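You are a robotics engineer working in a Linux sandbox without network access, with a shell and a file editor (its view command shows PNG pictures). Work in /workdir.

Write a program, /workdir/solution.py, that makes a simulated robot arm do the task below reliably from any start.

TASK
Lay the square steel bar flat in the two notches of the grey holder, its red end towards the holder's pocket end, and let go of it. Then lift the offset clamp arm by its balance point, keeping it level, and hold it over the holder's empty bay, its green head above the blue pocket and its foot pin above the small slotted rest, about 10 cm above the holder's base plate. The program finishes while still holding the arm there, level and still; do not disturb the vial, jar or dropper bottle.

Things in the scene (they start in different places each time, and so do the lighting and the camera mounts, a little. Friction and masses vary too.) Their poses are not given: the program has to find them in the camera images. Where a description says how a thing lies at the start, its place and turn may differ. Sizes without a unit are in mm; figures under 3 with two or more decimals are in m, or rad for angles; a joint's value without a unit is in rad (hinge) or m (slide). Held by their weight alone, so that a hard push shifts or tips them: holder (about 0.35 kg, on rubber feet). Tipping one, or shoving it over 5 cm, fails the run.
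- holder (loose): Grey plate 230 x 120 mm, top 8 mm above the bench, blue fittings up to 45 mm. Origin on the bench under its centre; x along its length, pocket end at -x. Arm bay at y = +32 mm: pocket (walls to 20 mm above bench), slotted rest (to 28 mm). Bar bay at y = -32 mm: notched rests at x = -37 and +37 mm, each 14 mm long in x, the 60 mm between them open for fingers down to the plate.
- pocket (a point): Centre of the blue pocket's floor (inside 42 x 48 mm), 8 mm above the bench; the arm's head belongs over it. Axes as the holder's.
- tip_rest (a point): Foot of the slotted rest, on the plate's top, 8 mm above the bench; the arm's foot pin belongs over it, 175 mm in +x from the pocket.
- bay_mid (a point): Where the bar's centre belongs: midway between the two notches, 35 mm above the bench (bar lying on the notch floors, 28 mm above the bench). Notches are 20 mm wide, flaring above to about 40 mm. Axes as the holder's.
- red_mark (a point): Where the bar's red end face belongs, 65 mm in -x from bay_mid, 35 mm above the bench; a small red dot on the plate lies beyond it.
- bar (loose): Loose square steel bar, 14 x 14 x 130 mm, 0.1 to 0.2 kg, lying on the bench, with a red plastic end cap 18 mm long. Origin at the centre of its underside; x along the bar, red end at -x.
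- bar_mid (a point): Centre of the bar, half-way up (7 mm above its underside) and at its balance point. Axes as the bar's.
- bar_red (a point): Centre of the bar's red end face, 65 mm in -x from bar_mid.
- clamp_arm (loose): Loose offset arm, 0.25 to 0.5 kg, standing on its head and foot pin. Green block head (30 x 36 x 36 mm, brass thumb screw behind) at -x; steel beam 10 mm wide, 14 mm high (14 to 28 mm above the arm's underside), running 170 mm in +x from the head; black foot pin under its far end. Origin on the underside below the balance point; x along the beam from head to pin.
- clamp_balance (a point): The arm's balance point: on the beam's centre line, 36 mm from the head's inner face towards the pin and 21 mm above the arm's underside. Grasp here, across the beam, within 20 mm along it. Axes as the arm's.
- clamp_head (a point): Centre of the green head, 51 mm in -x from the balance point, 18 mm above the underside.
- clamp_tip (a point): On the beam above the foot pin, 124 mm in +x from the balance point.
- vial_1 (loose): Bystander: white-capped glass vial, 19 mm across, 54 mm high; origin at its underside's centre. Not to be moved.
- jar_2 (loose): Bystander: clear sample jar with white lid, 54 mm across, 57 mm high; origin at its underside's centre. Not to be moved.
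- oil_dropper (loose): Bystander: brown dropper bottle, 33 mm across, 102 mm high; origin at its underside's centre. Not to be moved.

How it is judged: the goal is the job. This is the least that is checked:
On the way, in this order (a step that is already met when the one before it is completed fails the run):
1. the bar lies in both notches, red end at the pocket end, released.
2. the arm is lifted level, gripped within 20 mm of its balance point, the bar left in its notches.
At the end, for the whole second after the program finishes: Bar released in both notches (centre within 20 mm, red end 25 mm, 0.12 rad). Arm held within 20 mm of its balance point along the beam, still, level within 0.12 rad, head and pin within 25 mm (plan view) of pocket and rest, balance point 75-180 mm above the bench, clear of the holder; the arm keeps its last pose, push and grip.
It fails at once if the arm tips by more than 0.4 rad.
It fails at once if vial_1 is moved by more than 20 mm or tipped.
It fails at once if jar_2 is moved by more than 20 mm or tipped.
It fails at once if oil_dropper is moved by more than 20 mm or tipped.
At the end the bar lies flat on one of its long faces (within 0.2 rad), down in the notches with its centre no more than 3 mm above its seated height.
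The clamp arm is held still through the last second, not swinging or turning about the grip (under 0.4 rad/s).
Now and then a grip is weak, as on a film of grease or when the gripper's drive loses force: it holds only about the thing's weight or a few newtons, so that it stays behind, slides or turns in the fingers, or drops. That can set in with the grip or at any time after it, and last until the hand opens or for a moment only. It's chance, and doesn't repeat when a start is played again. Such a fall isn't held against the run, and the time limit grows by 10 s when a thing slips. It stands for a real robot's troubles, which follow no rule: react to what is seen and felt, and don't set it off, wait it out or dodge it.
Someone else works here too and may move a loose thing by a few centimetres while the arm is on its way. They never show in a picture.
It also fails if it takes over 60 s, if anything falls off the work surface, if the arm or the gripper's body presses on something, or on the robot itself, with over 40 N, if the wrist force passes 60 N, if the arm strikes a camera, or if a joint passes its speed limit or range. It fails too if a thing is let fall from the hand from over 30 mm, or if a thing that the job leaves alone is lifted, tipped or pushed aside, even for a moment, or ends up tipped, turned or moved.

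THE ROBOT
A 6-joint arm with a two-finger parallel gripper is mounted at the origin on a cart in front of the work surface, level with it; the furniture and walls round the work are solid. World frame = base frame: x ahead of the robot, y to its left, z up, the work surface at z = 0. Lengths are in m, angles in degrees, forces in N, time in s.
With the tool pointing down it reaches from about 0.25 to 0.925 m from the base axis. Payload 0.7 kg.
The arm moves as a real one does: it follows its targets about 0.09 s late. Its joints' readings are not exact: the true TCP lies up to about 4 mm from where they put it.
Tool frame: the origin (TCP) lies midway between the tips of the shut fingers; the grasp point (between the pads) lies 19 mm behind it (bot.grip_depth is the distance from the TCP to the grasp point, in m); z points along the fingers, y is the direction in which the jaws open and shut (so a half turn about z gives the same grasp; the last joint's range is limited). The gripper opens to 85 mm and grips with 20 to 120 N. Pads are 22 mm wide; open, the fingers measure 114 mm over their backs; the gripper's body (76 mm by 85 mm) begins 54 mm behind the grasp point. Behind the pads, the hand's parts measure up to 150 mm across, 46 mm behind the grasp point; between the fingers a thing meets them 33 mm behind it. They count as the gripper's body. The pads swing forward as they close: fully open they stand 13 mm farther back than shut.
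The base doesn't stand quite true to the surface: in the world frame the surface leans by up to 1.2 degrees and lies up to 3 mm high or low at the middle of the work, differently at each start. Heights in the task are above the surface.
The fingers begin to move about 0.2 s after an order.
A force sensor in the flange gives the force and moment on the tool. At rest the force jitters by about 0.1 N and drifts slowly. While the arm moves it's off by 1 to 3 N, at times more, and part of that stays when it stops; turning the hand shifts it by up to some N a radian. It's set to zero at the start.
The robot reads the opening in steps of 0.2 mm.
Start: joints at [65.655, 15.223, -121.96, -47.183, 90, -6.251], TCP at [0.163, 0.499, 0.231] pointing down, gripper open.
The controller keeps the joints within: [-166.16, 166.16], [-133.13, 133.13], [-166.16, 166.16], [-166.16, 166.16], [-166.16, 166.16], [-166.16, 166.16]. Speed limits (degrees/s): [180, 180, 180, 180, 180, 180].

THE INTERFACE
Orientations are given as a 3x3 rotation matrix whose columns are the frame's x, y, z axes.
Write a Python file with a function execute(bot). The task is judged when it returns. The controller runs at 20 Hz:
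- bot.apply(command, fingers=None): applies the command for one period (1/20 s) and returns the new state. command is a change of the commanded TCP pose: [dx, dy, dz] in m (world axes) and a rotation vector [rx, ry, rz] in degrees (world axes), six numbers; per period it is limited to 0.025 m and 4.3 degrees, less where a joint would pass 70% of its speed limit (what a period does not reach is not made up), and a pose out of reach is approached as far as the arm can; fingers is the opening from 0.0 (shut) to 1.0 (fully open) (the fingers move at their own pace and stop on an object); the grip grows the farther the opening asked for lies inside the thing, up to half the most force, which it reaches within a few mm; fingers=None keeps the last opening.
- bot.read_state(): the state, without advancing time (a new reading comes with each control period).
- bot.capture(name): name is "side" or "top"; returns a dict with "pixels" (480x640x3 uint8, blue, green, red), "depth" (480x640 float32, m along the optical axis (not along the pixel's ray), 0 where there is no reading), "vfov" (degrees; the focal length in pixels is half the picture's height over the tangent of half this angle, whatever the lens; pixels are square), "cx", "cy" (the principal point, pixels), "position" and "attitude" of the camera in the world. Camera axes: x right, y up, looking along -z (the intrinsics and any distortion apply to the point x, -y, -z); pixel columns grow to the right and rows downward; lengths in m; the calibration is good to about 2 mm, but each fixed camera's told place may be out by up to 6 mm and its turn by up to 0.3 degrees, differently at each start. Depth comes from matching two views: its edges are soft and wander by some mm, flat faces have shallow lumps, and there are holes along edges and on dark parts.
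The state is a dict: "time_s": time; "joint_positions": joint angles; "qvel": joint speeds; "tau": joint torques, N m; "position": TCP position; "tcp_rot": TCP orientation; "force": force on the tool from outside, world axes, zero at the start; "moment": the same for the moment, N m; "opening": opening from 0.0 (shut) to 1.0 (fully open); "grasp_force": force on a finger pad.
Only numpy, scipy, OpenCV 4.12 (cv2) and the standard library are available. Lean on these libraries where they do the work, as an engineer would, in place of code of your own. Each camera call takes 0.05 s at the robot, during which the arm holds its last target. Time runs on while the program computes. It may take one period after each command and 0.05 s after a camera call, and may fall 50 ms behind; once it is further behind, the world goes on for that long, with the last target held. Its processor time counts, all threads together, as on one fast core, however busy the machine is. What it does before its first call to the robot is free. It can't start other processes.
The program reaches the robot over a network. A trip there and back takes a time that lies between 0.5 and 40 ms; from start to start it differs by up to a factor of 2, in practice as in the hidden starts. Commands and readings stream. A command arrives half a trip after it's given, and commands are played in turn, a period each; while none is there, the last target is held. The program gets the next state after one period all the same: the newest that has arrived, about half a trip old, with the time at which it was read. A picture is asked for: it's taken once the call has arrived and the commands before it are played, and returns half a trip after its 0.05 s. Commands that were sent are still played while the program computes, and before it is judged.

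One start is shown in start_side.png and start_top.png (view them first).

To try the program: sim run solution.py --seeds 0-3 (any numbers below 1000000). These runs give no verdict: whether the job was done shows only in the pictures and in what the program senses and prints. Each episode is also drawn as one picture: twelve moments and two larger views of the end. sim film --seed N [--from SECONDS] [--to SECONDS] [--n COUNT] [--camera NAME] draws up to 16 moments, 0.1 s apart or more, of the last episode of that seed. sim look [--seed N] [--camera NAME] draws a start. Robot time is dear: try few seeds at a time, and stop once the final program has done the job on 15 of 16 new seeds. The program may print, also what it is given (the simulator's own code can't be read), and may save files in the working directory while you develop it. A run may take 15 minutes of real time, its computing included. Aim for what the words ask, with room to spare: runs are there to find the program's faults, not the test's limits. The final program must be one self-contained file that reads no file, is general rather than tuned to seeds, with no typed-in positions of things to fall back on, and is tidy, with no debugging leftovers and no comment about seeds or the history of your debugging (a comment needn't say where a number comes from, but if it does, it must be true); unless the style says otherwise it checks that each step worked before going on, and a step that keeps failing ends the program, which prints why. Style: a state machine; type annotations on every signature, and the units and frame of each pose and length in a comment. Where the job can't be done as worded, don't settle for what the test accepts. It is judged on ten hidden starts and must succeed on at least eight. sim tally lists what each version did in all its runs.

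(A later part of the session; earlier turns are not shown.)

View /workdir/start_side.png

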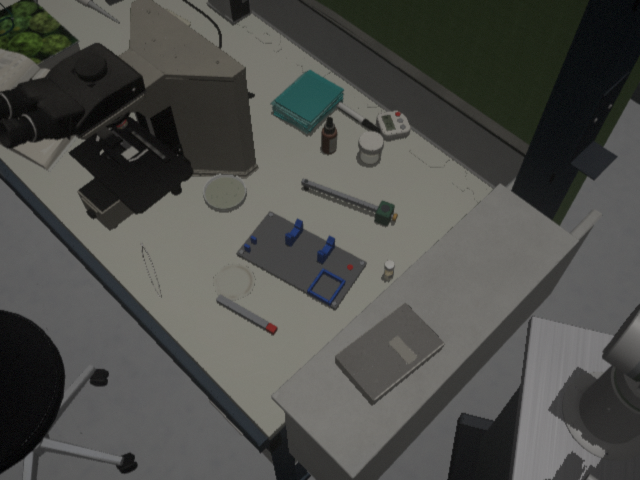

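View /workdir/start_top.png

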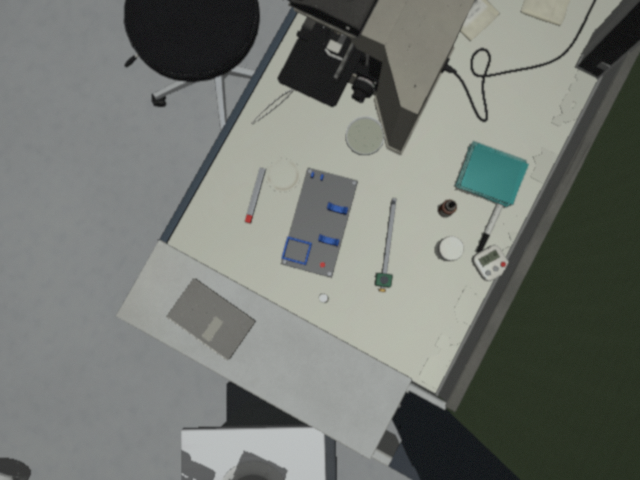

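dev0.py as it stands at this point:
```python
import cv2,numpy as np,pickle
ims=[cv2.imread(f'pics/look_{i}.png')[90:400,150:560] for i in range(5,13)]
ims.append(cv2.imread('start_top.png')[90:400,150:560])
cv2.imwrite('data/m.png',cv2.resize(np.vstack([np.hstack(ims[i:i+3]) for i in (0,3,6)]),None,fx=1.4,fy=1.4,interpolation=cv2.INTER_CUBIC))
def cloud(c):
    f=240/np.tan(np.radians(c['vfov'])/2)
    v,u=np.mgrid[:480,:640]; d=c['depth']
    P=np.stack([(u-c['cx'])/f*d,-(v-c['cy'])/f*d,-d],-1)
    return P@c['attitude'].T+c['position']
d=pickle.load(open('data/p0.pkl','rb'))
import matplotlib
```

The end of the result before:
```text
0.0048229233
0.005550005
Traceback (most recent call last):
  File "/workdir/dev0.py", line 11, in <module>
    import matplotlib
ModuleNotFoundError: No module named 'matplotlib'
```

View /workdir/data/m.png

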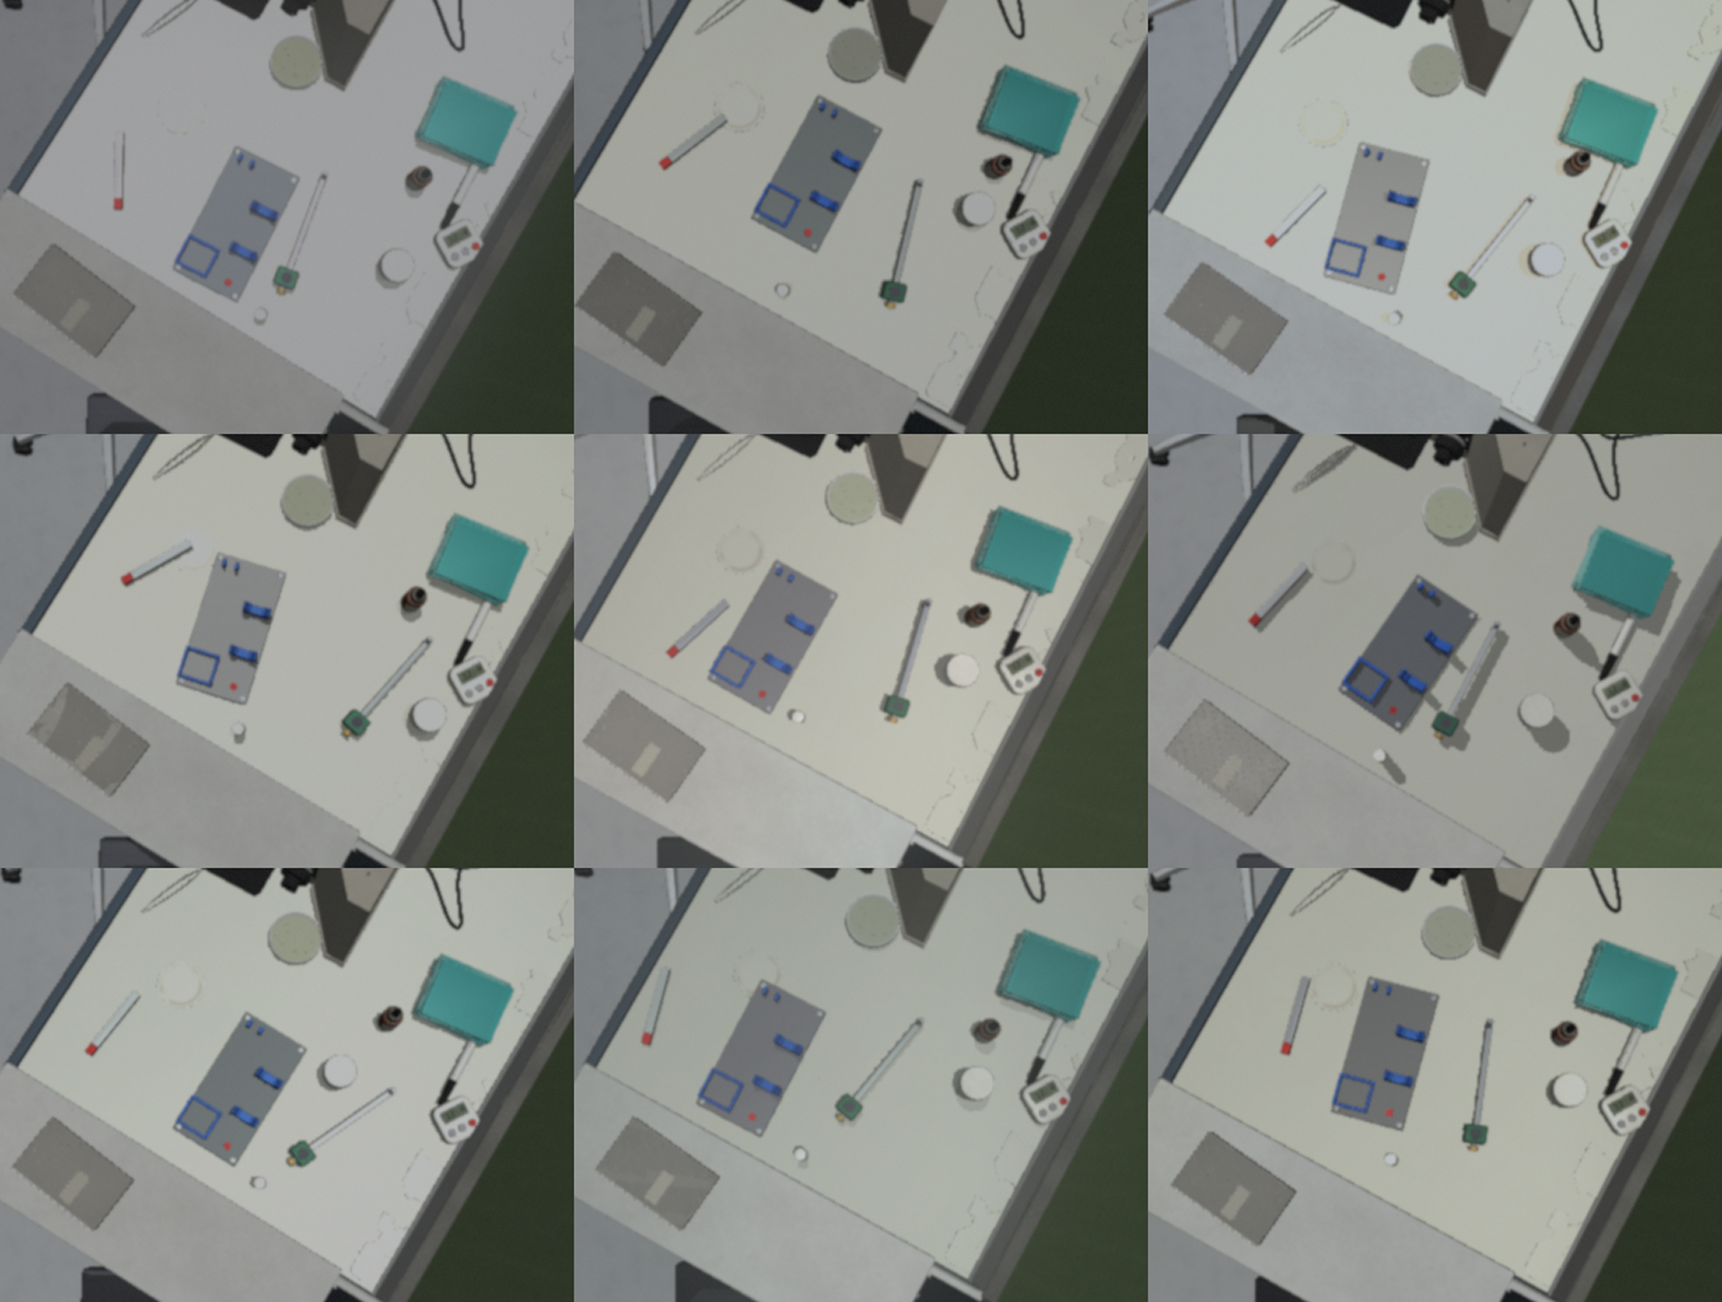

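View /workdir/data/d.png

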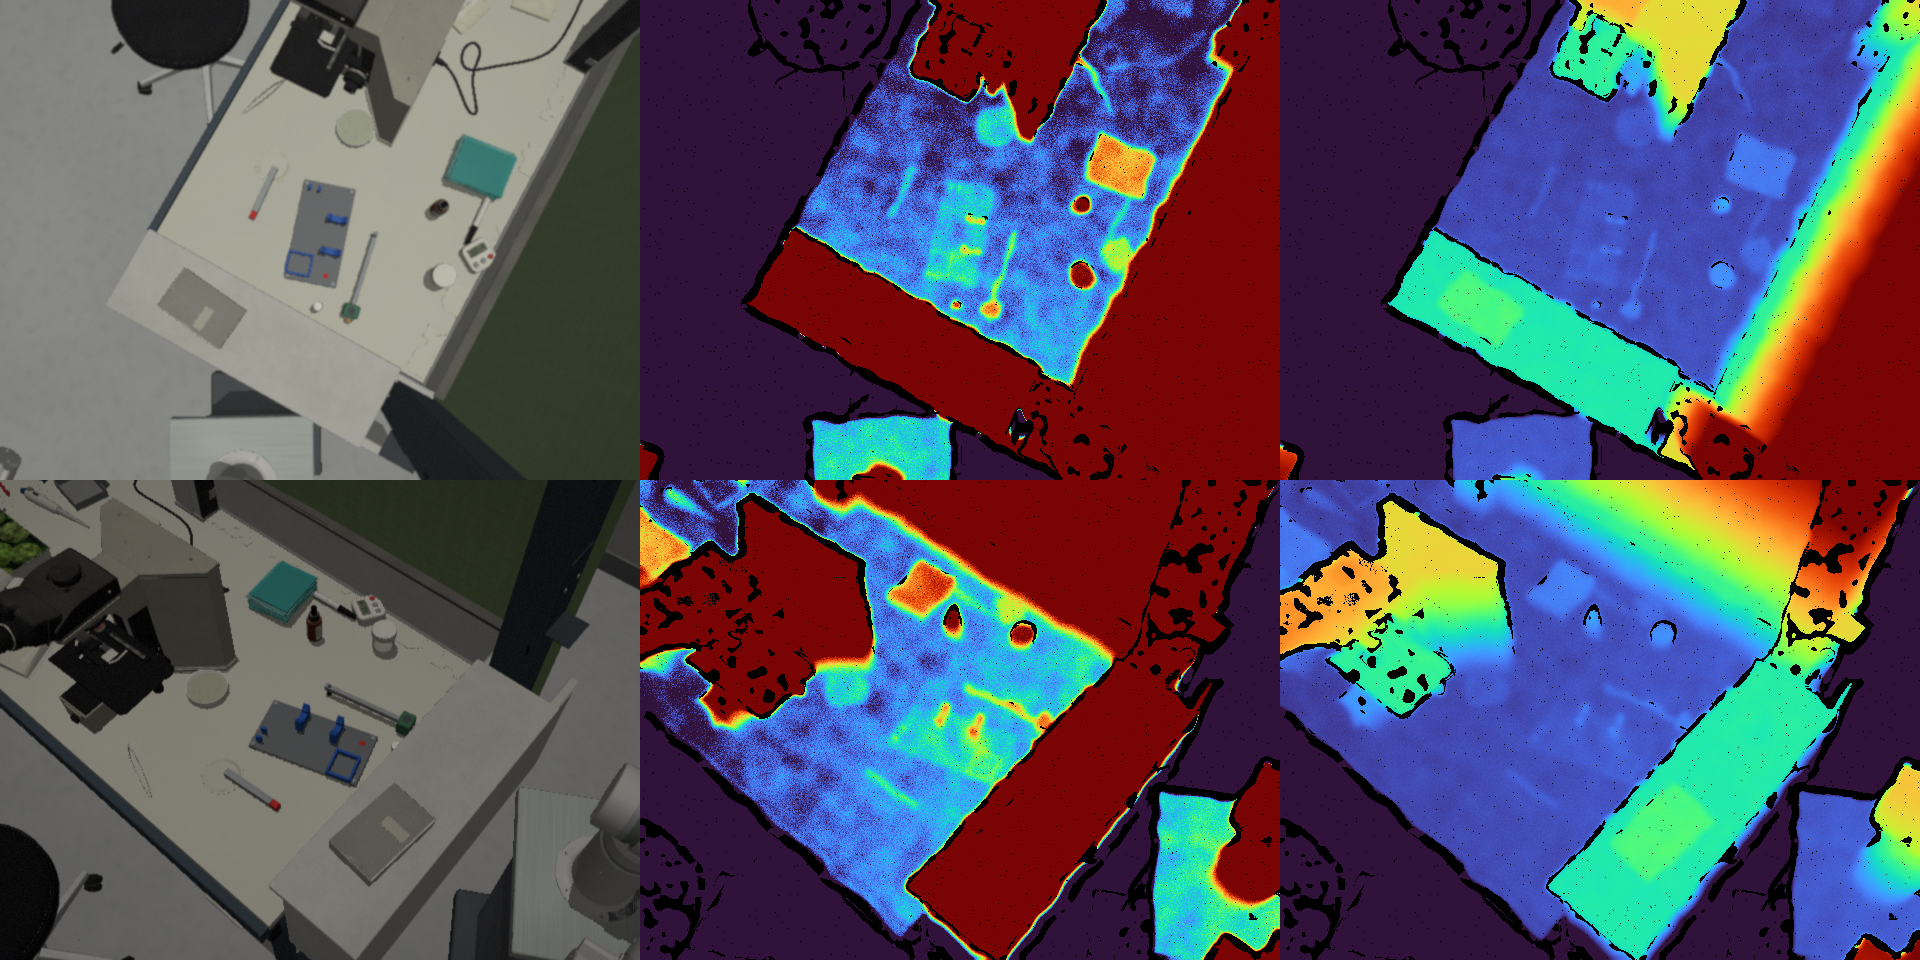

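```bash
cd /workdir; cat > dv.py <<'E'
import cv2,numpy as np,pickle
def cloud(c):
    f=240/np.tan(np.radians(c['vfov'])/2)
    v,u=np.mgrid[:480,:640]; d=c['depth']
    P=np.stack([(u-c['cx'])/f*d,-(v-c['cy'])/f*d,-d],-1)
    return P@c['attitude'].T+c['position']
def proj(c,P):
    f=240/np.tan(np.radians(c['vfov'])/2)
    q=(P-c['position'])@c['attitude']
    return np.stack([c['cx']+f*q[...,0]/-q[...,2],c['cy']-f*q[...,1]/-q[...,2]],-1)
def ortho(c,z,x0,x1,y0,y1,r):
    X,Y=np.meshgrid(np.arange(x1,x0,-r),np.arange(y1,y0,-r),indexing='ij')
    uv=proj(c,np.stack([X,Y,X*0+z],-1)).astype(np.float32)
    return cv2.remap(c['pixels'],uv[...,0],uv[...,1],cv2.INTER_CUBIC)
E
cat > dev2.py <<'E'
from dv import *
d=pickle.load(open('data/p0.pkl','rb'))
r=.004
H=np.full((325,375),-1.)
for n in('top','side'):
    c=d[n][0];P=cloud(c)[c['depth']>0]
    i=((1.1-P[:,0])/r).astype(int);j=((.7-P[:,1])/r).astype(int);k=(i>=0)&(i<325)&(j>=0)&(j<375)
    np.maximum.at(H,(i[k],j[k]),P[k,2])
im=cv2.applyColorMap(np.clip((H+.05)/.75*255,0,255).astype(np.uint8),cv2.COLORMAP_TURBO);im[H<-.2]=0
im=cv2.resize(im,None,fx=3,fy=3,interpolation=0)
for x in np.arange(-.1,1.1,.1):
    y=int((1.1-x)/r*3);cv2.line(im,(0,y),(1200,y),(200,200,200),1);cv2.putText(im,f'{x:.1f}',(0,y),0,.5,(255,255,255))
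for x in np.arange(-.7,.7,.1):
    y=int((.7-x)/r*3);cv2.line(im,(y,0),(y,1200),(200,200,200),1);cv2.putText(im,f'{x:.1f}',(y,12),0,.5,(255,255,255))
cv2.imwrite('data/h.png',im)
for x,y in[(.3,.1),(.25,-.1),(.33,.15),(.9,-.2),(.9,0),(.95,-.1),(.1,-.3),(.15,-.25)]: print(x,y,H[int((1.1-x)/r),int((.7-y)/r)])
rows=[]
for p in(0,1):
  d=pickle.load(open(f'data/p{p}.pkl','rb'))
  rows.append(np.hstack([ortho(d[n][0],.008,.3,.75,-.4,.2,.0007) for n in('top','side')]))
cv2.imwrite('data/o.png',(255*(np.vstack(rows)/255)**.8).astype(np.uint8))
E
python3 dev2.py
```

View /workdir/data/h.png

View /workdir/data/o.png

```text
0.3 0.1 0.04624336381437777
0.25 -0.1 0.15254362620664574
0.33 0.15 -1.0
0.9 -0.2 0.15911598107674885
0.9 0 -0.007126428387240313
0.95 -0.1 -0.005351650726916679
0.1 -0.3 0.13047726497210488
0.15 -0.25 0.14607942733114876
```

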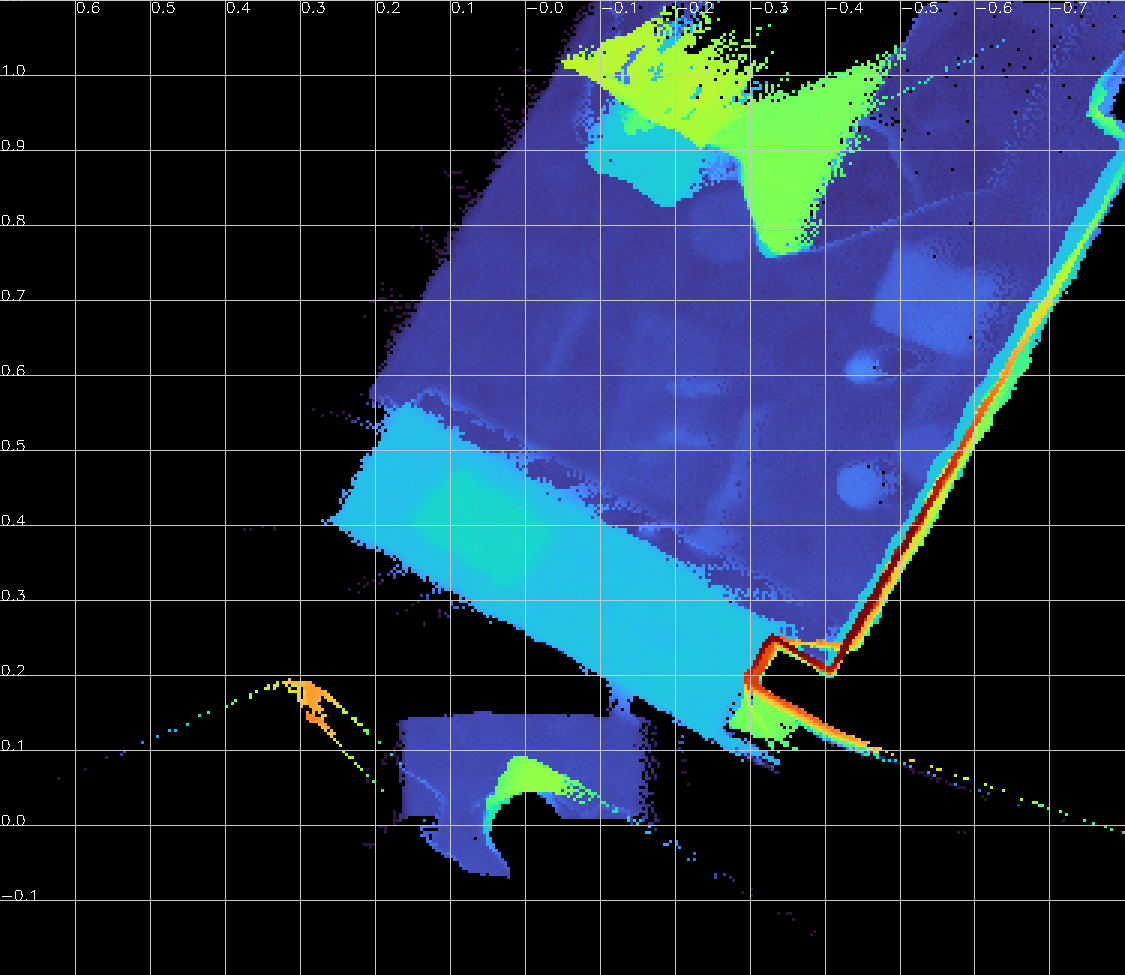

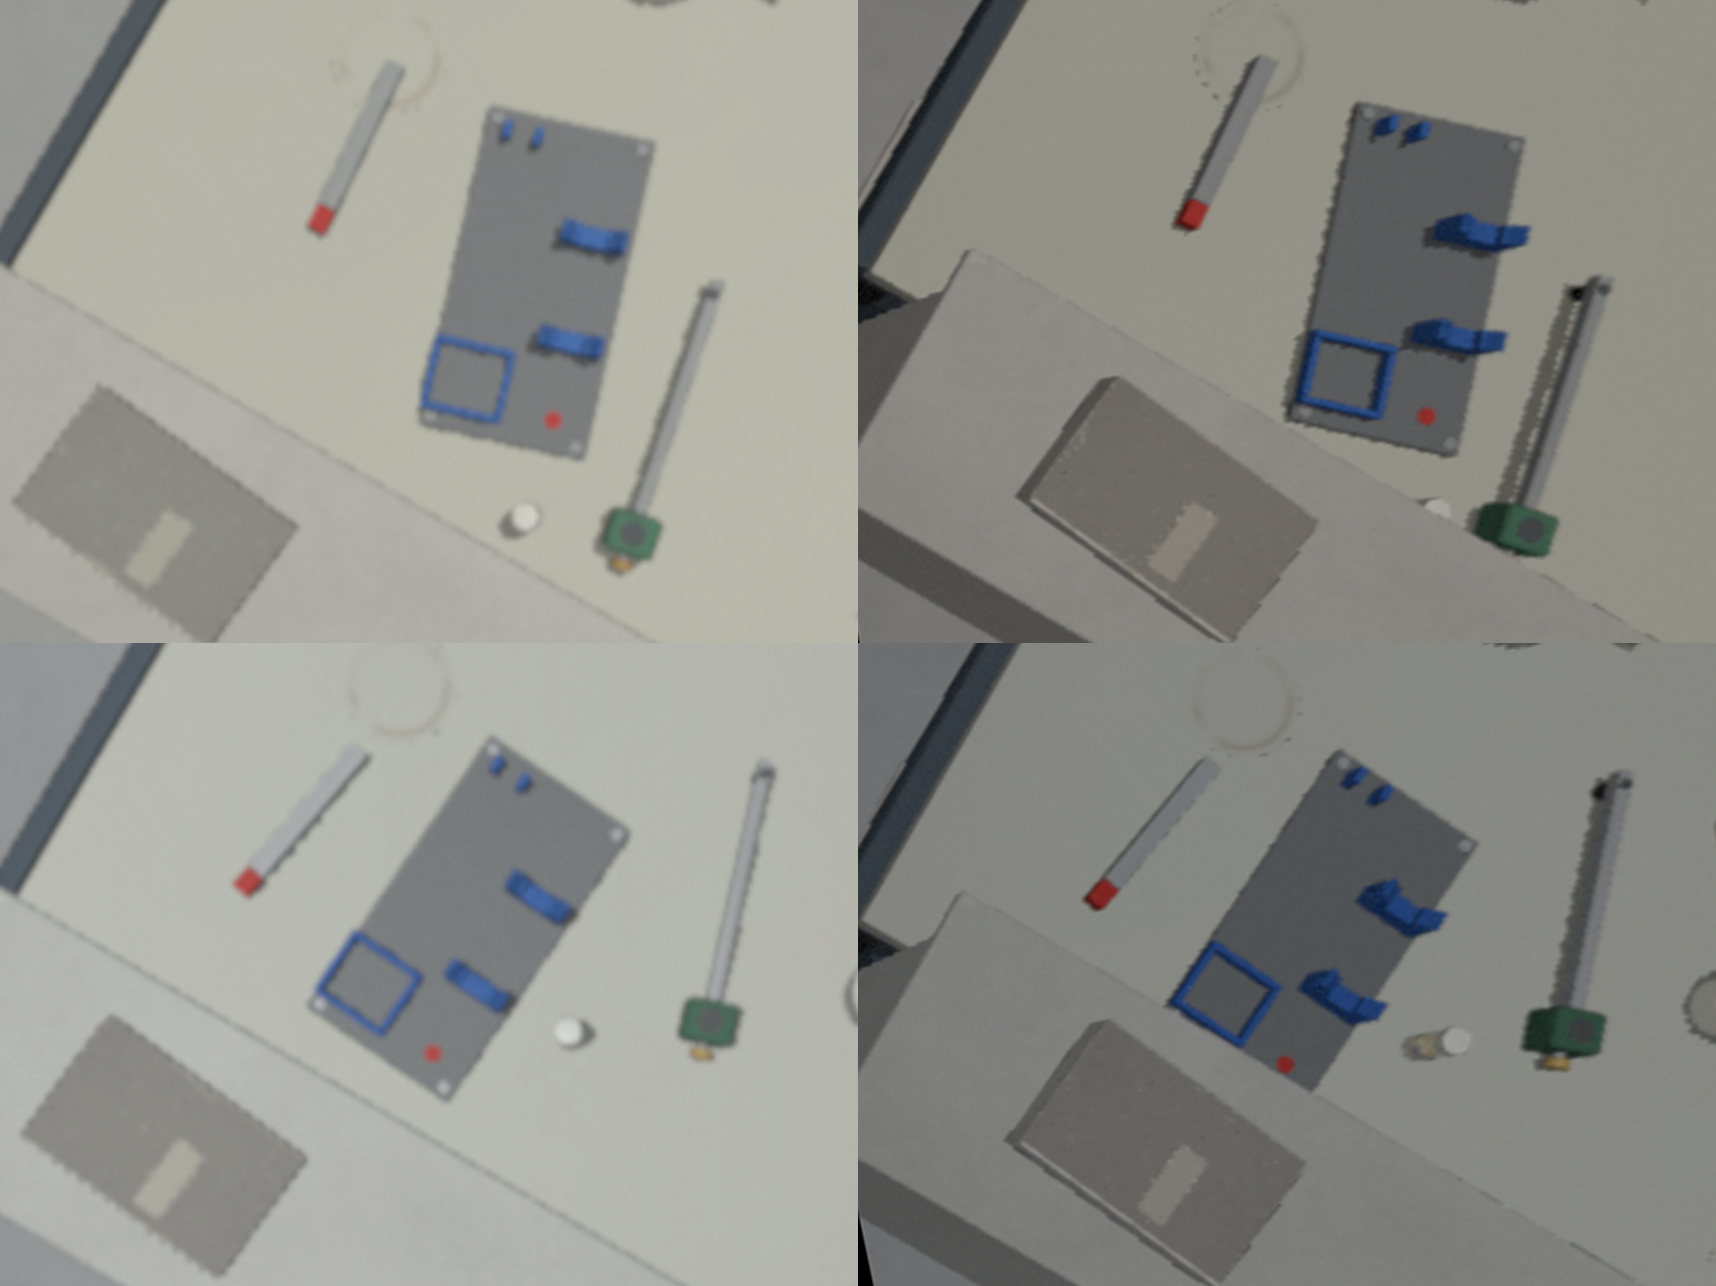

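```bash
cd /workdir; cat > dev3.py <<'E'
from dv import *
from scipy.optimize import least_squares
def chroma(px):
    b,g,r=np.moveaxis(px.astype(np.float32),-1,0)
    return (b-np.maximum(g,r))/(b+g+r+30)
def box(x0,x1,y0,y1,z0,z1): return np.array([[x,y,z] for x in(x0,x1) for y in(y0,y1) for z in(z0,z1)])
def model(g):
    px,w,W,sy,sw,sl,fz=g
    S=[box(px-21-w,px-21,8-w,56+w,8,20),box(px+21,px+21+w,8-w,56+w,8,20),box(px-21,px+21,8-w,8,8,20),box(px-21,px+21,56,56+w,8,20)]
    for s in(-1,1):
        S.append(box(px+175-sl,px+175+sl,32+s*sy-sw,32+s*sy+sw,8,28))
        S.append(box(s*37-7,s*37+7,-32-W,-32+W,8,28))
        for t in(-1,1):
            S.append(np.array([[s*37+a,-32+t*y,z] for a in(-7,7) for y,z in((10,28),(10,fz),(20,45),(W,45),(W,28))]))
    return [s/1000 for s in S]
def render(c,S,p):
    R=np.array([[np.cos(p[2]),-np.sin(p[2]),0],[np.sin(p[2]),np.cos(p[2]),0],[0,0,1]])
    im=np.zeros((200*6,200*6),np.uint8)
    for s in S:
        uv=(proj(c,s@R.T+[p[0],p[1],c['z0']])-[220,150]+.5)*6-.5
        cv2.fillConvexPoly(im,cv2.convexHull(np.round(uv*16).astype(np.int32)),255,8,4)
    return cv2.GaussianBlur(cv2.resize(im,(200,200),interpolation=cv2.INTER_AREA).astype(np.float32)/255,(0,0),1.)
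C=[];P0=[]
for k,p in((0,(.552,-.175,-.2)),(1,(.557,-.128,-.6))):
    d=pickle.load(open(f'data/p{k}.pkl','rb'))
    for n in('top','side'):
        c=d[n][0];P=cloud(c);m=(np.hypot(P[...,0]-.55,P[...,1]+.17)<.2)&(abs(P[...,2])<.02);c['z0']=np.median(P[m][:,2])
        ch=chroma(c['pixels'])[150:350,220:420];print(c['z0'],np.percentile(ch,[50,97,99,99.9]))
        c['ch']=np.clip((ch-.03)/(np.percentile(ch,99.5)-.03),0,1);C.append(c);P0+=list(p)
def res(x):
    S=model(x[:7]*1000)
    return np.concatenate([(render(c,S,x[7+3*i:10+3*i]*[1,1,10])-c['ch']).ravel() for i,c in enumerate(C)])
x=np.r_[np.array([-72,4,24,11,3,6,35])/1000,(np.reshape(P0,(-1,3))/[1,1,10]).ravel()]
def jac(x):
    return np.stack([(res(x+e)-res(x-e))/1e-3 for e in np.eye(len(x))*5e-4],1)
r=least_squares(res,x,jac,max_nfev=25);x=r.x;print(x[:7]*1000,x[7:].reshape(-1,3)*[1,1,573])
S=model(x[:7]*1000)
im=np.hstack([np.vstack([c['ch'],render(c,S,x[7+3*i:10+3*i]*[1,1,10])]) for i,c in enumerate(C)])
cv2.imwrite('data/o.png',cv2.resize(im*255,None,fx=2.3,fy=2.3,interpolation=cv2.INTER_CUBIC))
E
python3 dev3.py
```

View /workdir/data/o.png

```text
-0.0039790916001007925 [-0.02857143  0.00295858  0.13461676  0.20161354]
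0.0007511117880358853 [-0.03194103  0.01961171  0.23721009  0.25888342]
0.003873191101191331 [-0.01724138  0.00864553  0.13732685  0.21367522]
-0.00467317529333422 [-0.016       0.05263158  0.25925925  0.28000022]
[-76.89775659   3.95545522  20.91060841  11.08581604   2.1484682
   4.57514763  27.03467218] [[  0.55303588  -0.17538494 -12.50921568]
 [  0.55578713  -0.18507043 -12.3234193 ]
 [  0.55694088  -0.12858235 -34.17109404]
 [  0.54994192  -0.12604042 -33.82363211]]
[ WARN:0@3.808] global loadsave.cpp:1063 imwrite_ Unsupported depth image for selected encoder is fallbacked to CV_8U.
```

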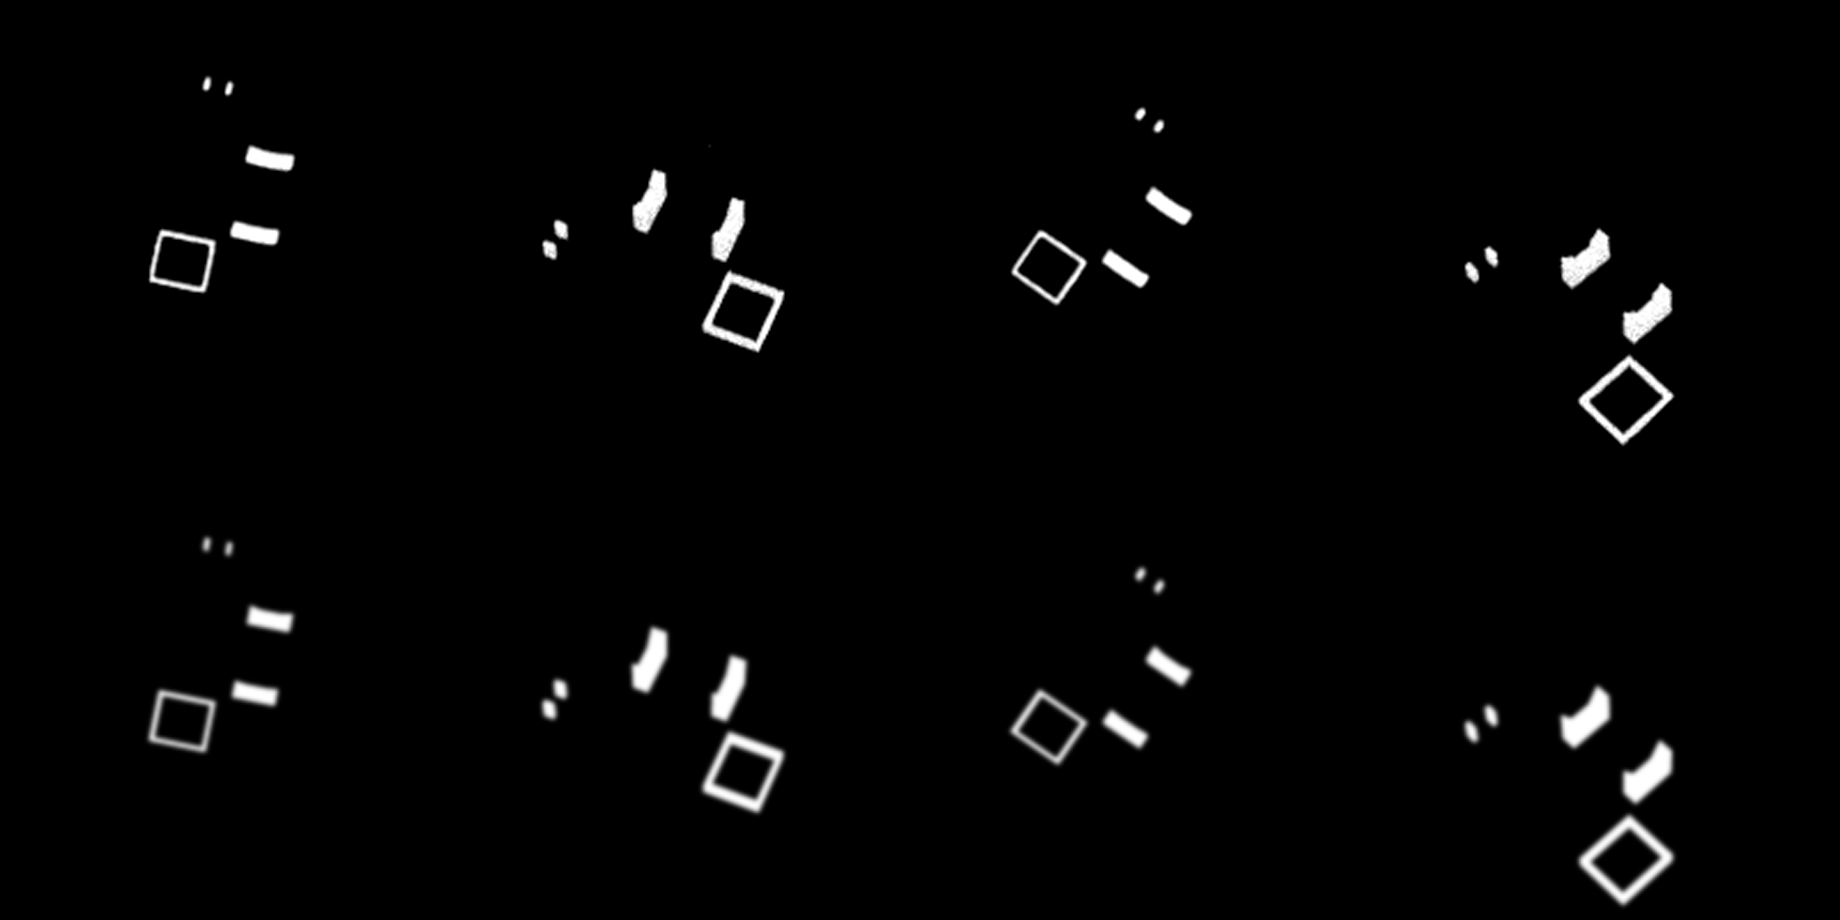

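```bash
cd /workdir; cat > part1.py <<'E'
"""Lay the steel bar in the holder's notches, then hold the clamp arm over the empty bay.

Units: m, rad, N and s, unless a comment says otherwise.
Frames: "world" is the robot's base frame. "bench" is the world frame levelled on the work
surface, so that z is the height above it. A thing's own frame is the one in the task.
"""
from __future__ import annotations

from dataclasses import dataclass, replace
from enum import Enum, auto
from typing import Any, Callable

import cv2
import numpy as np
from scipy import ndimage
from scipy.spatial.transform import Rotation

Array = np.ndarray
UP = np.array([0.0, 0.0, 1.0])
CAMERAS = ("top", "side")


# ---------------------------------------------------------------- geometry

@dataclass(frozen=True)
class Pose:
    """A place and the direction of an x axis, with no roll about that axis."""
    position: Array     # m, bench frame
    yaw: float          # rad about bench z
    pitch: float = 0.0  # rad, positive when the +x end is the higher one

    @property
    def axes(self) -> Array:
        """The x, y and z axes as columns, bench frame."""
        return Rotation.from_euler("ZY", [self.yaw, -self.pitch]).as_matrix()

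    def point(self, local: Any) -> Array:
        """Points in this pose's frame (m) -> bench frame (m)."""
        return self.position + np.asarray(local) @ self.axes.T

    def local(self, point: Array) -> Array:
        """Points in the bench frame (m) -> this pose's frame (m)."""
        return (point - self.position) @ self.axes

    def shifted(self, local: Any) -> Pose:
        """This pose, moved by an offset in its own frame (m)."""
        return replace(self, position=self.point(local))

    def at_height(self, z: float) -> Pose:
        """This pose at another height above the bench (m)."""
        return replace(self, position=np.append(self.position[:2], z))


def wrap(angle: float) -> float:
    """The same angle within -pi..pi."""
    return (angle + np.pi) % (2 * np.pi) - np.pi


def box(xs: tuple, ys: tuple, zs: tuple) -> Array:
    """The corners (m) of a box whose bounds are given in mm."""
    return np.array([[x, y, z] for x in xs for y in ys for z in zs]) / 1000


# ---------------------------------------------------------------- the things

@dataclass(frozen=True)
class Rod:
    """The bar or the clamp arm. Its pose is that of its balance point; lengths in m, own frame."""
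    name: str
    colour: str                  # of the marker, the coloured block at its -x end
    marker: tuple                # centre of the marker
    marker_area: tuple           # least and most area of the marker's outline, m^2
    steel: tuple                 # x range of the bare steel
    width: float                 # across the steel
    height: float                # of the balance point above the underside
    bite: float                  # how far the fingertips reach below the balance point


BAR = Rod("bar", "red", (-0.056, 0, 0), (170e-6, 650e-6), (-0.042, 0.062), 0.014, 0.007, 0.0045)
CLAMP = Rod("clamp arm", "green", (-0.051, 0, -0.003), (750e-6, 2800e-6), (-0.025, 0.120),
            0.010, 0.021, 0.013)

# Holder frame, m.
BAY_MID = np.array([0.0, -0.032, 0.035])
POCKET = np.array([-0.077, 0.032, 0.008])
HOLD = POCKET + [0.051, 0.0, 0.112]  # the clamp arm's balance point at the end
HOLDER_TOP = 0.045


def holder_fittings() -> list[Array]:
    """The blue fittings as convex pieces: corners in m, holder frame."""
    pieces = [box(xs, (4, 60), (8, 20)) for xs in ((-102, -98), (-56, -52))]
    pieces += [box((-98, -56), ys, (8, 20)) for ys in ((4, 8), (56, 60))]
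    pieces += [box((93, 103), ys, (8, 28)) for ys in ((19, 23), (41, 45))]
    for xs in ((-44, -30), (30, 44)):
        pieces.append(box(xs, (-53, -11), (8, 28)))
        pieces += [np.array([[x, -32 + side * y, z] for x in xs
                             for y, z in ((10, 28), (21, 28), (21, 45), (19, 45))]) / 1000
                   for side in (-1, 1)]
    return pieces


FITTINGS = holder_fittings()


# ---------------------------------------------------------------- cameras

class View:
    """One picture, with its camera placed in the bench frame."""

    def __init__(self, shot: dict, turn: Array, shift: Array) -> None:
        """turn (3x3) and shift (m) take the camera's told world pose into the bench frame."""
        self.position = turn @ shot["position"] + shift
        self.attitude = turn @ shot["attitude"]
        depth = shot["depth"]
        self.focal = depth.shape[0] / 2 / np.tan(np.radians(shot["vfov"]) / 2)  # pixels
        self.centre = np.array([shot["cx"], shot["cy"]])
        self.pixels = shot["pixels"].astype(np.float32)
        self.depth = cv2.medianBlur(depth, 3)
        rows, columns = np.ogrid[:depth.shape[0], :depth.shape[1]]
        rise = ((columns - self.centre[0]) * self.attitude[2, 0] / self.focal
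                - (rows - self.centre[1]) * self.attitude[2, 1] / self.focal - self.attitude[2, 2])
        # Height above the bench (m) at each pixel; a hole in the depth reads as the camera's own.
        self.height = (self.position[2] + self.depth * rise).astype(np.float32)

    def ray(self, pixel: Array) -> Array:
        """Directions through pixels, bench frame, scaled to unit depth."""
        x, y = np.moveaxis((pixel - self.centre) / self.focal, -1, 0)
        return np.stack([x, -y, -np.ones_like(x)], -1) @ self.attitude.T

    def at_height(self, pixel: Array, z: float) -> Array:
        """The points (m, bench frame) at height z that pixels show."""
        ray = self.ray(pixel)
        return self.position + ray * (z - self.position[2]) / ray[..., 2:]

    def project(self, points: Array) -> Array:
        """Points (m, bench frame) -> pixels."""
        local = (points - self.position) @ self.attitude
        return self.centre + self.focal * local[..., :2] * [-1, 1] / local[..., 2:]

    def sample(self, image: Array, points: Array) -> Array:
        """An image's values where it shows a 2D array of points (m, bench frame)."""
        return cv2.remap(image, self.project(points).astype(np.float32), None, cv2.INTER_LINEAR)

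    def cloud(self) -> Array:
        """A thinned point cloud (m, bench frame)."""
        rows, columns = np.nonzero(self.depth[::3, ::3])
        pixel = np.stack([columns, rows], -1) * 3
        return self.position + self.ray(pixel) * self.depth[rows * 3, columns * 3, None]

    def chroma(self, colour: str) -> Array:
        """How far each pixel leans to a primary colour, whatever its brightness."""
        channels = list(cv2.split(self.pixels))
        total = sum(channels) + 30
        own = channels.pop(("blue", "green", "red").index(colour))
        return (own - np.maximum(*channels)) / total

    def clear(self, ceiling: float) -> Array:
        """1 at the pixels where nothing higher than ceiling (m above the bench) is in the way."""
        blocked = (self.height > ceiling).astype(np.uint8)
        blocked = cv2.morphologyEx(blocked, cv2.MORPH_OPEN, np.ones((3, 3), np.uint8))
        return 1 - cv2.dilate(blocked, np.ones((3, 3), np.uint8)).astype(np.float32)


def fit_bench(view: View) -> tuple[Array, Array]:
    """The work surface's unit normal and its height at x = y = 0 (m), in the view's frame."""
    points = view.cloud()
    reach = np.hypot(points[:, 0], points[:, 1])
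    points = points[(reach > 0.3) & (reach < 0.925) & (np.abs(points[:, 2]) < 0.03)]
    design = np.column_stack([points[:, :2], np.ones(len(points))])
    inside = np.ones(len(points), bool)
    for band in (0.012, 0.007, 0.005, 0.004, 0.004, 0.004):
        plane = np.linalg.lstsq(design[inside], points[inside, 2], rcond=None)[0]
        inside = np.abs(design @ plane - points[:, 2]) < band
    normal = np.append(-plane[:2], 1.0)
    return normal / np.linalg.norm(normal), plane[2]


def levelling(normal: Array, height: float) -> tuple[Array, Array]:
    """The turn (3x3) and shift (m) that take a plane from fit_bench to z = 0."""
    turn = Rotation.align_vectors([UP], [normal])[0].as_matrix()
    return turn, -turn @ UP * height


# ---------------------------------------------------------------- finding the holder

FITTING_HEIGHT = 0.022  # m above the bench: the plane on which the fittings are compared
BLUE_RANGE = (0.03, 0.18)  # chroma of no blue and of full blue


def plan_grid(centre: Pose, half: tuple, step: float) -> Array:
    """A grid of points (m, bench frame): columns along the pose's x, rows along its y."""
    x, y = np.meshgrid(*(np.arange(-round(h / step), round(h / step) + 1) * step for h in half))
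    return centre.point(np.stack([x, y, np.zeros_like(x)], -1))


def draw_fittings(view: View, holder: Pose, half: tuple, step: float) -> Array:
    """The fittings as the camera would show them on the holder's plan_grid."""
    middle = np.round(np.array(half) / step)
    image = np.zeros((2 * middle[::-1].astype(int) + 1) * 3, np.float32)
    camera = holder.local(view.position)
    for piece in FITTINGS:
        flat = camera + (piece - camera) * (FITTING_HEIGHT - camera[2]) / (piece[:, 2:] - camera[2])
        corners = np.round(((flat[:, :2] / step + middle) * 3 + 1) * 16).astype(np.int32)
        cv2.fillConvexPoly(image, cv2.convexHull(corners), 1.0, shift=4)
    return cv2.resize(image, None, fx=1 / 3, fy=1 / 3, interpolation=cv2.INTER_AREA)


def blueness(view: View) -> Array:
    """0..1: how much of each pixel is blue."""
    return np.clip((view.chroma("blue") - BLUE_RANGE[0]) / np.ptp(BLUE_RANGE), 0, 1)


def search_holder(view: View, around: Pose, radius: float, turns: Array) -> Pose:
    """The best coarse match within radius (m) of a pose, over some turns from its yaw."""
    step, half = 0.004, (0.112, 0.072)
    blue = cv2.GaussianBlur(blueness(view) * (np.abs(view.height) < 0.07), (0, 0), 1.5)
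    matches = []
    for turn in turns:
        guess = Pose(around.position, around.yaw + turn)
        grid = plan_grid(guess.at_height(FITTING_HEIGHT), np.add(half, radius), step)
        scores = cv2.matchTemplate(view.sample(blue, grid), draw_fittings(view, guess, half, step),
                                   cv2.TM_CCORR)
        _, score, _, cell = cv2.minMaxLoc(scores)
        offset = (np.array(cell) - (np.array(scores.shape[::-1]) - 1) / 2) * step
        matches.append((score, guess.shifted(np.append(offset, 0))))
    return max(matches, key=lambda match: match[0])[1]


def fit_holder(view: View, holder: Pose, ceiling: float = 0.07) -> Pose | None:
    """Refine the holder's pose on the fittings in sight; None if they don't match."""
    step, half = 0.0015, (0.125, 0.090)
    middle = np.round(np.array(half) / step)
    blue, clear = blueness(view), view.clear(ceiling)
    for blur in (9, 5):
        grid = plan_grid(holder.at_height(FITTING_HEIGHT), half, step)
        model = draw_fittings(view, holder, half, step)
        seen = view.sample(clear, grid) > 0.99
        if model[seen].sum() < 0.25 * model.sum():
            return None
        try:
            match, warp = cv2.findTransformECC(
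                model, view.sample(blue, grid), np.eye(2, 3, dtype=np.float32), cv2.MOTION_EUCLIDEAN,
                (cv2.TERM_CRITERIA_COUNT | cv2.TERM_CRITERIA_EPS, 20, 1e-4), seen.astype(np.uint8), blur)
        except cv2.error:
            return None
        offset = (warp @ np.append(middle, 1) - middle) * step
        holder = Pose(holder.point(np.append(offset, 0)), holder.yaw + np.arctan2(warp[1, 0], warp[0, 0]))
    return holder if match > 0.75 else None


def find_holder(view: View) -> Pose | None:
    """The holder, anywhere on the bench."""
    rows, columns = np.nonzero((blueness(view) > 0.7) & (view.height > 0) & (view.height < 0.06))
    if len(rows) < 50:
        return None
    middle = view.at_height(np.median([columns, rows], axis=1), 0.0)
    return fit_holder(view, search_holder(view, Pose(middle, 0.0), 0.08, np.radians(np.arange(0, 360, 6))))


# ---------------------------------------------------------------- finding the bar and the clamp arm

MARKER_CHROMA = {"red": 0.16, "green": 0.045}


def find_markers(view: View, rod: Rod, ceiling: float) -> list[Array]:
    """Pixel centres of the blobs below ceiling (m) that could be a rod's marker, seen whole."""
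    coloured = cv2.GaussianBlur(view.chroma(rod.colour), (0, 0), 0.7) > MARKER_CHROMA[rod.colour]
    outlines = cv2.findContours(coloured.astype(np.uint8), cv2.RETR_EXTERNAL, cv2.CHAIN_APPROX_NONE)[0]
    clear = view.clear(ceiling)
    centres = []
    for outline in outlines:
        hull = cv2.convexHull(outline)
        moments = cv2.moments(hull)
        if moments["m00"] < 10 or clear[outline[:, 0, 1], outline[:, 0, 0]].mean() < 0.85:
            continue
        centre = np.array([moments["m10"], moments["m01"]]) / moments["m00"]
        pixel_size = np.linalg.norm(view.at_height(centre, rod.height) - view.position) / view.focal
        area = (moments["m00"] + cv2.arcLength(hull, True) / 2 + 1) * pixel_size ** 2
        if rod.marker_area[0] < area < rod.marker_area[1]:
            centres.append(centre)
    return centres


def steel_grids(rod: Rod, marker: Array, yaws: Array, across: Array) -> Array:
    """Points (m, bench frame) by yaw, along and across the steel of a level rod with this marker."""
    along = np.arange(*rod.steel, 0.003)[:, None] - rod.marker[0]
    cos, sin = np.cos(yaws)[:, None, None], np.sin(yaws)[:, None, None]
    x, y = along * cos - across * sin, along * sin + across * cos
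    return marker + np.stack([x, y, np.full_like(x, -rod.marker[2])], -1)


def sample_steel(view: View, image: Array, grids: Array) -> Array:
    """An image's values on steel_grids."""
    values = view.sample(image, grids.reshape(-1, *grids.shape[2:]))
    return values.reshape(*grids.shape[:2], *values.shape[1:])


def ridge_direction(view: View, rod: Rod, marker: Array) -> tuple[float, float]:
    """The yaw in which a ridge runs from a marker in the depth image, and its height (m)."""
    yaws = np.radians(np.arange(0, 360, 2.0))
    grids = steel_grids(rod, marker, yaws, np.array([-20, -16, -3, 0, 3, 16, 20]) / 1000)
    heights = sample_steel(view, view.height, grids)
    crest = np.median(heights[..., 2:5], axis=-1)
    sides = [np.median(crest - heights[..., side].min(axis=-1), axis=1) for side in ([0, 1], [5, 6])]
    ridge = ndimage.gaussian_filter1d(np.minimum(*sides), 1.0, mode="wrap")
    return wrap(yaws[ridge.argmax()]), ridge.max()


def edge_direction(view: View, rod: Rod, marker: Array, near: float, span: float) -> float | None:
    """The yaw, within span of near, in which the steel's edges run; None if it is hidden."""
    yaws = near + np.arange(-span, span, np.radians(0.5))
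    grids = steel_grids(rod, marker, yaws, np.arange(-0.014, 0.0141, 0.001))
    seen = sample_steel(view, view.clear(marker[2] + 0.05), grids).min(axis=2) > 0.99
    if seen[len(yaws) // 2].mean() < 0.4:
        return None
    slopes = np.diff(sample_steel(view, view.pixels, grids), axis=2) * seen[..., None, None]
    slopes = np.tanh(slopes / 6).sum(axis=1) / np.maximum(seen.sum(axis=1), 10)[:, None, None]
    return yaws[ndimage.gaussian_filter1d((slopes ** 2).sum(axis=(1, 2)), 2.0).argmax()]


def triangulate(views: list[View], pixels: list[Array]) -> tuple[Array, float]:
    """The point (m, bench frame) that two views show at these pixels, and the rays' gap (m)."""
    rays = [view.ray(pixel) for view, pixel in zip(views, pixels)]
    depths = np.linalg.lstsq(np.column_stack([rays[0], -rays[1]]),
                             views[1].position - views[0].position, rcond=None)[0]
    first, second = (view.position + depth * ray for view, depth, ray in zip(views, depths, rays))
    return (first + second) / 2, np.linalg.norm(first - second)


def find_rod(top: View, side: View, rod: Rod) -> Pose | None:
    """A rod's pose, flat on the bench or propped on something."""
    flat_height = rod.height + rod.marker[2]
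    side_pixels = find_markers(side, rod, 0.09)
    found = []
    for pixel in find_markers(top, rod, 0.09):
        marker = top.at_height(pixel, flat_height)
        for other in side_pixels:
            point, gap = triangulate([top, side], [pixel, other])
            if gap < 0.006 and flat_height + 0.004 < point[2] < 0.08:
                marker = point
        found.append((marker, *ridge_direction(top, rod, marker)))
    if not found:
        return None
    marker, yaw, ridge = max(found, key=lambda candidate: candidate[2])
    if ridge < 0.003:
        return None
    top_yaw = edge_direction(top, rod, marker, yaw, 0.15)
    if top_yaw is None:
        return None
    pose = Pose(marker, top_yaw)
    side_yaw = edge_direction(side, rod, marker, top_yaw, 0.25)
    if side_yaw is not None:
        # Each view puts the steel in a plane through its camera; the planes meet in its axis.
        normals = [np.cross(view.position - marker, Pose(marker, seen).axes[:, 0])
                   for view, seen in ((top, top_yaw), (side, side_yaw))]
        axis = np.cross(*normals)
        spread = np.linalg.norm(axis) / np.prod(np.linalg.norm(normals, axis=1))
        axis *= np.sign(axis @ pose.axes[:, 0]) / np.linalg.norm(axis)
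        if spread > 0.2 and abs(axis[2]) > 0.07:
            pose = Pose(marker, np.arctan2(axis[1], axis[0]), np.arcsin(axis[2]))
    return pose.shifted(-np.array(rod.marker))
E
cat > dev4.py <<'E'
from part1 import *
import pickle,time
np.set_printoptions(precision=4,suppress=True)
for k in(0,1):
    d=pickle.load(open(f'data/p{k}.pkl','rb'))
    t=time.time()
    V={};H={}
    for n in CAMERAS:
        pl=fit_bench(View(d[n][0],np.eye(3),np.zeros(3)));print(pl)
        V[n]=View(d[n][0],*levelling(*pl))
    print(time.time()-t)
    H=find_holder(V['top']);print(H,time.time()-t)
    Hs=fit_holder(V['side'],search_holder(V['side'],H,.03,[0]));print(Hs,time.time()-t)
    V['side'].position+=H.position-Hs.position
    for rod in(BAR,CLAMP):
        p=find_rod(V['top'],V['side'],rod);print(p,time.time()-t)
        for n in CAMERAS:
            for px in find_markers(V[n],rod,.09):
                m=V[n].at_height(px,rod.height+rod.marker[2]);r=ridge_direction(V[n],rod,m);print('   ',n,m,r,edge_direction(V[n],rod,m,r[0],.15))
E
python3 dev4.py
```

```text
(array([ 0.0199, -0.0013,  0.9998]), np.float64(0.0055672337376207635))
(array([0.0237, 0.002 , 0.9997]), np.float64(0.01181788633842572))
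0.03968644142150879
Traceback (most recent call last):
  File "/workdir/dev4.py", line 12, in <module>
    H=find_holder(V['top']);print(H,time.time()-t)
  File "/workdir/part1.py", line 258, in find_holder
    return fit_holder(view, search_holder(view, Pose(middle, 0.0), 0.08, np.radians(np.arange(0, 360, 6))))
                            ~~~~~~~~~~~~~^^^^^^^^^^^^^^^^^^^^^^^^^^^^^^^^^^^^^^^^^^^^^^^^^^^^^^^^^^^^^^^^^
  File "/workdir/part1.py", line 222, in search_holder
    scores = cv2.matchTemplate(view.sample(blue, grid), draw_fittings(view, guess, half, step),
cv2.error: OpenCV(4.12.0) /io/opencv/modules/imgproc/src/templmatch.cpp:1168: error: (-215:Assertion failed) (depth == CV_8U || depth == CV_32F) && type == _templ.type() && _img.dims() <= 2 in function 'matchTemplate'
```

```bash
cd /workdir; python3 - <<'E'
s=open('part1.py').read()
s=s.replace('''    return np.clip((view.chroma("blue") - BLUE_RANGE[0]) / np.ptp(BLUE_RANGE), 0, 1)''','''    none, full = BLUE_RANGE
    return np.clip((view.chroma("blue") - none) / (full - none), 0, 1)''')
open('part1.py','w').write(s)
E
python3 dev4.py
```

```text
(array([ 0.0199, -0.0013,  0.9998]), np.float64(0.0055672337376207635))
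(array([0.0237, 0.002 , 0.9997]), np.float64(0.01181788633842572))
0.034501075744628906
Pose(position=array([ 0.553 , -0.1754,  0.    ]), yaw=np.float64(6.065092522261176), pitch=0.0) 0.17471003532409668
Pose(position=array([ 0.5556, -0.186 ,  0.    ]), yaw=np.float64(6.05991124380983), pitch=0.0) 0.19925260543823242
Pose(position=array([ 0.648 , -0.0484,  0.007 ]), yaw=np.float64(-0.4467059728390347), pitch=0.0) 0.229233980178833
    top [ 0.5975 -0.0242  0.007 ] (np.float64(-0.4188790204786379), np.float32(0.01027588)) -0.4467059728390347
    side [ 0.598  -0.0246  0.007 ] (np.float64(-0.45378560551852587), np.float32(0.009921154)) -0.446705972839036
    side [ 1.4821 -0.7806  0.007 ] (np.float64(1.9547687622336491), np.float32(0.010610761)) None
Pose(position=array([ 0.4248, -0.2577,  0.021 ]), yaw=np.float64(-0.3245329251994328), pitch=0.0) 0.3055884838104248
    top [ 0.3764 -0.2414  0.018 ] (np.float64(-0.3141592653589793), np.float32(0.012909954)) -0.3245329251994328
(array([ 0.0009, -0.0121,  0.9999]), np.float64(0.004752329854393094))
(array([ 0.0052, -0.0115,  0.9999]), np.float64(-0.0022989910758038634))
0.028684616088867188
Pose(position=array([ 0.557 , -0.1284,  0.    ]), yaw=np.float64(5.68944712195275), pitch=0.0) 0.16164398193359375
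Pose(position=array([ 0.5501, -0.1265,  0.    ]), yaw=np.float64(5.6909702244408855), pitch=0.0) 0.19074320793151855
Pose(position=array([ 0.625 , -0.0107,  0.007 ]), yaw=np.float64(-0.7085053606381845), pitch=0.0) 0.22893929481506348
    top [0.5825 0.0257 0.007 ] (np.float64(-0.698131700797731), np.float32(0.011339412)) -0.7085053606381845
    side [0.582  0.0257 0.007 ] (np.float64(-0.698131700797731), np.float32(0.01132691)) -0.6997787143782128
    side [ 0.6395 -0.4409  0.007 ] (np.float64(-1.3962634015954638), np.float32(0.017669754)) -1.5026301702956055
    side [ 1.4936 -0.7856  0.007 ] (np.float64(1.8151424220741026), np.float32(0.0058430615)) 1.9618483949131391
Pose(position=array([ 0.5338, -0.3062,  0.021 ]), yaw=np.float64(-0.21981317007977416), pitch=0.0) 0.32822751998901367
    top [ 0.4841 -0.2951  0.018 ] (np.float64(-0.20943951023932073), np.float32(0.016313449)) -0.21981317007977416
```

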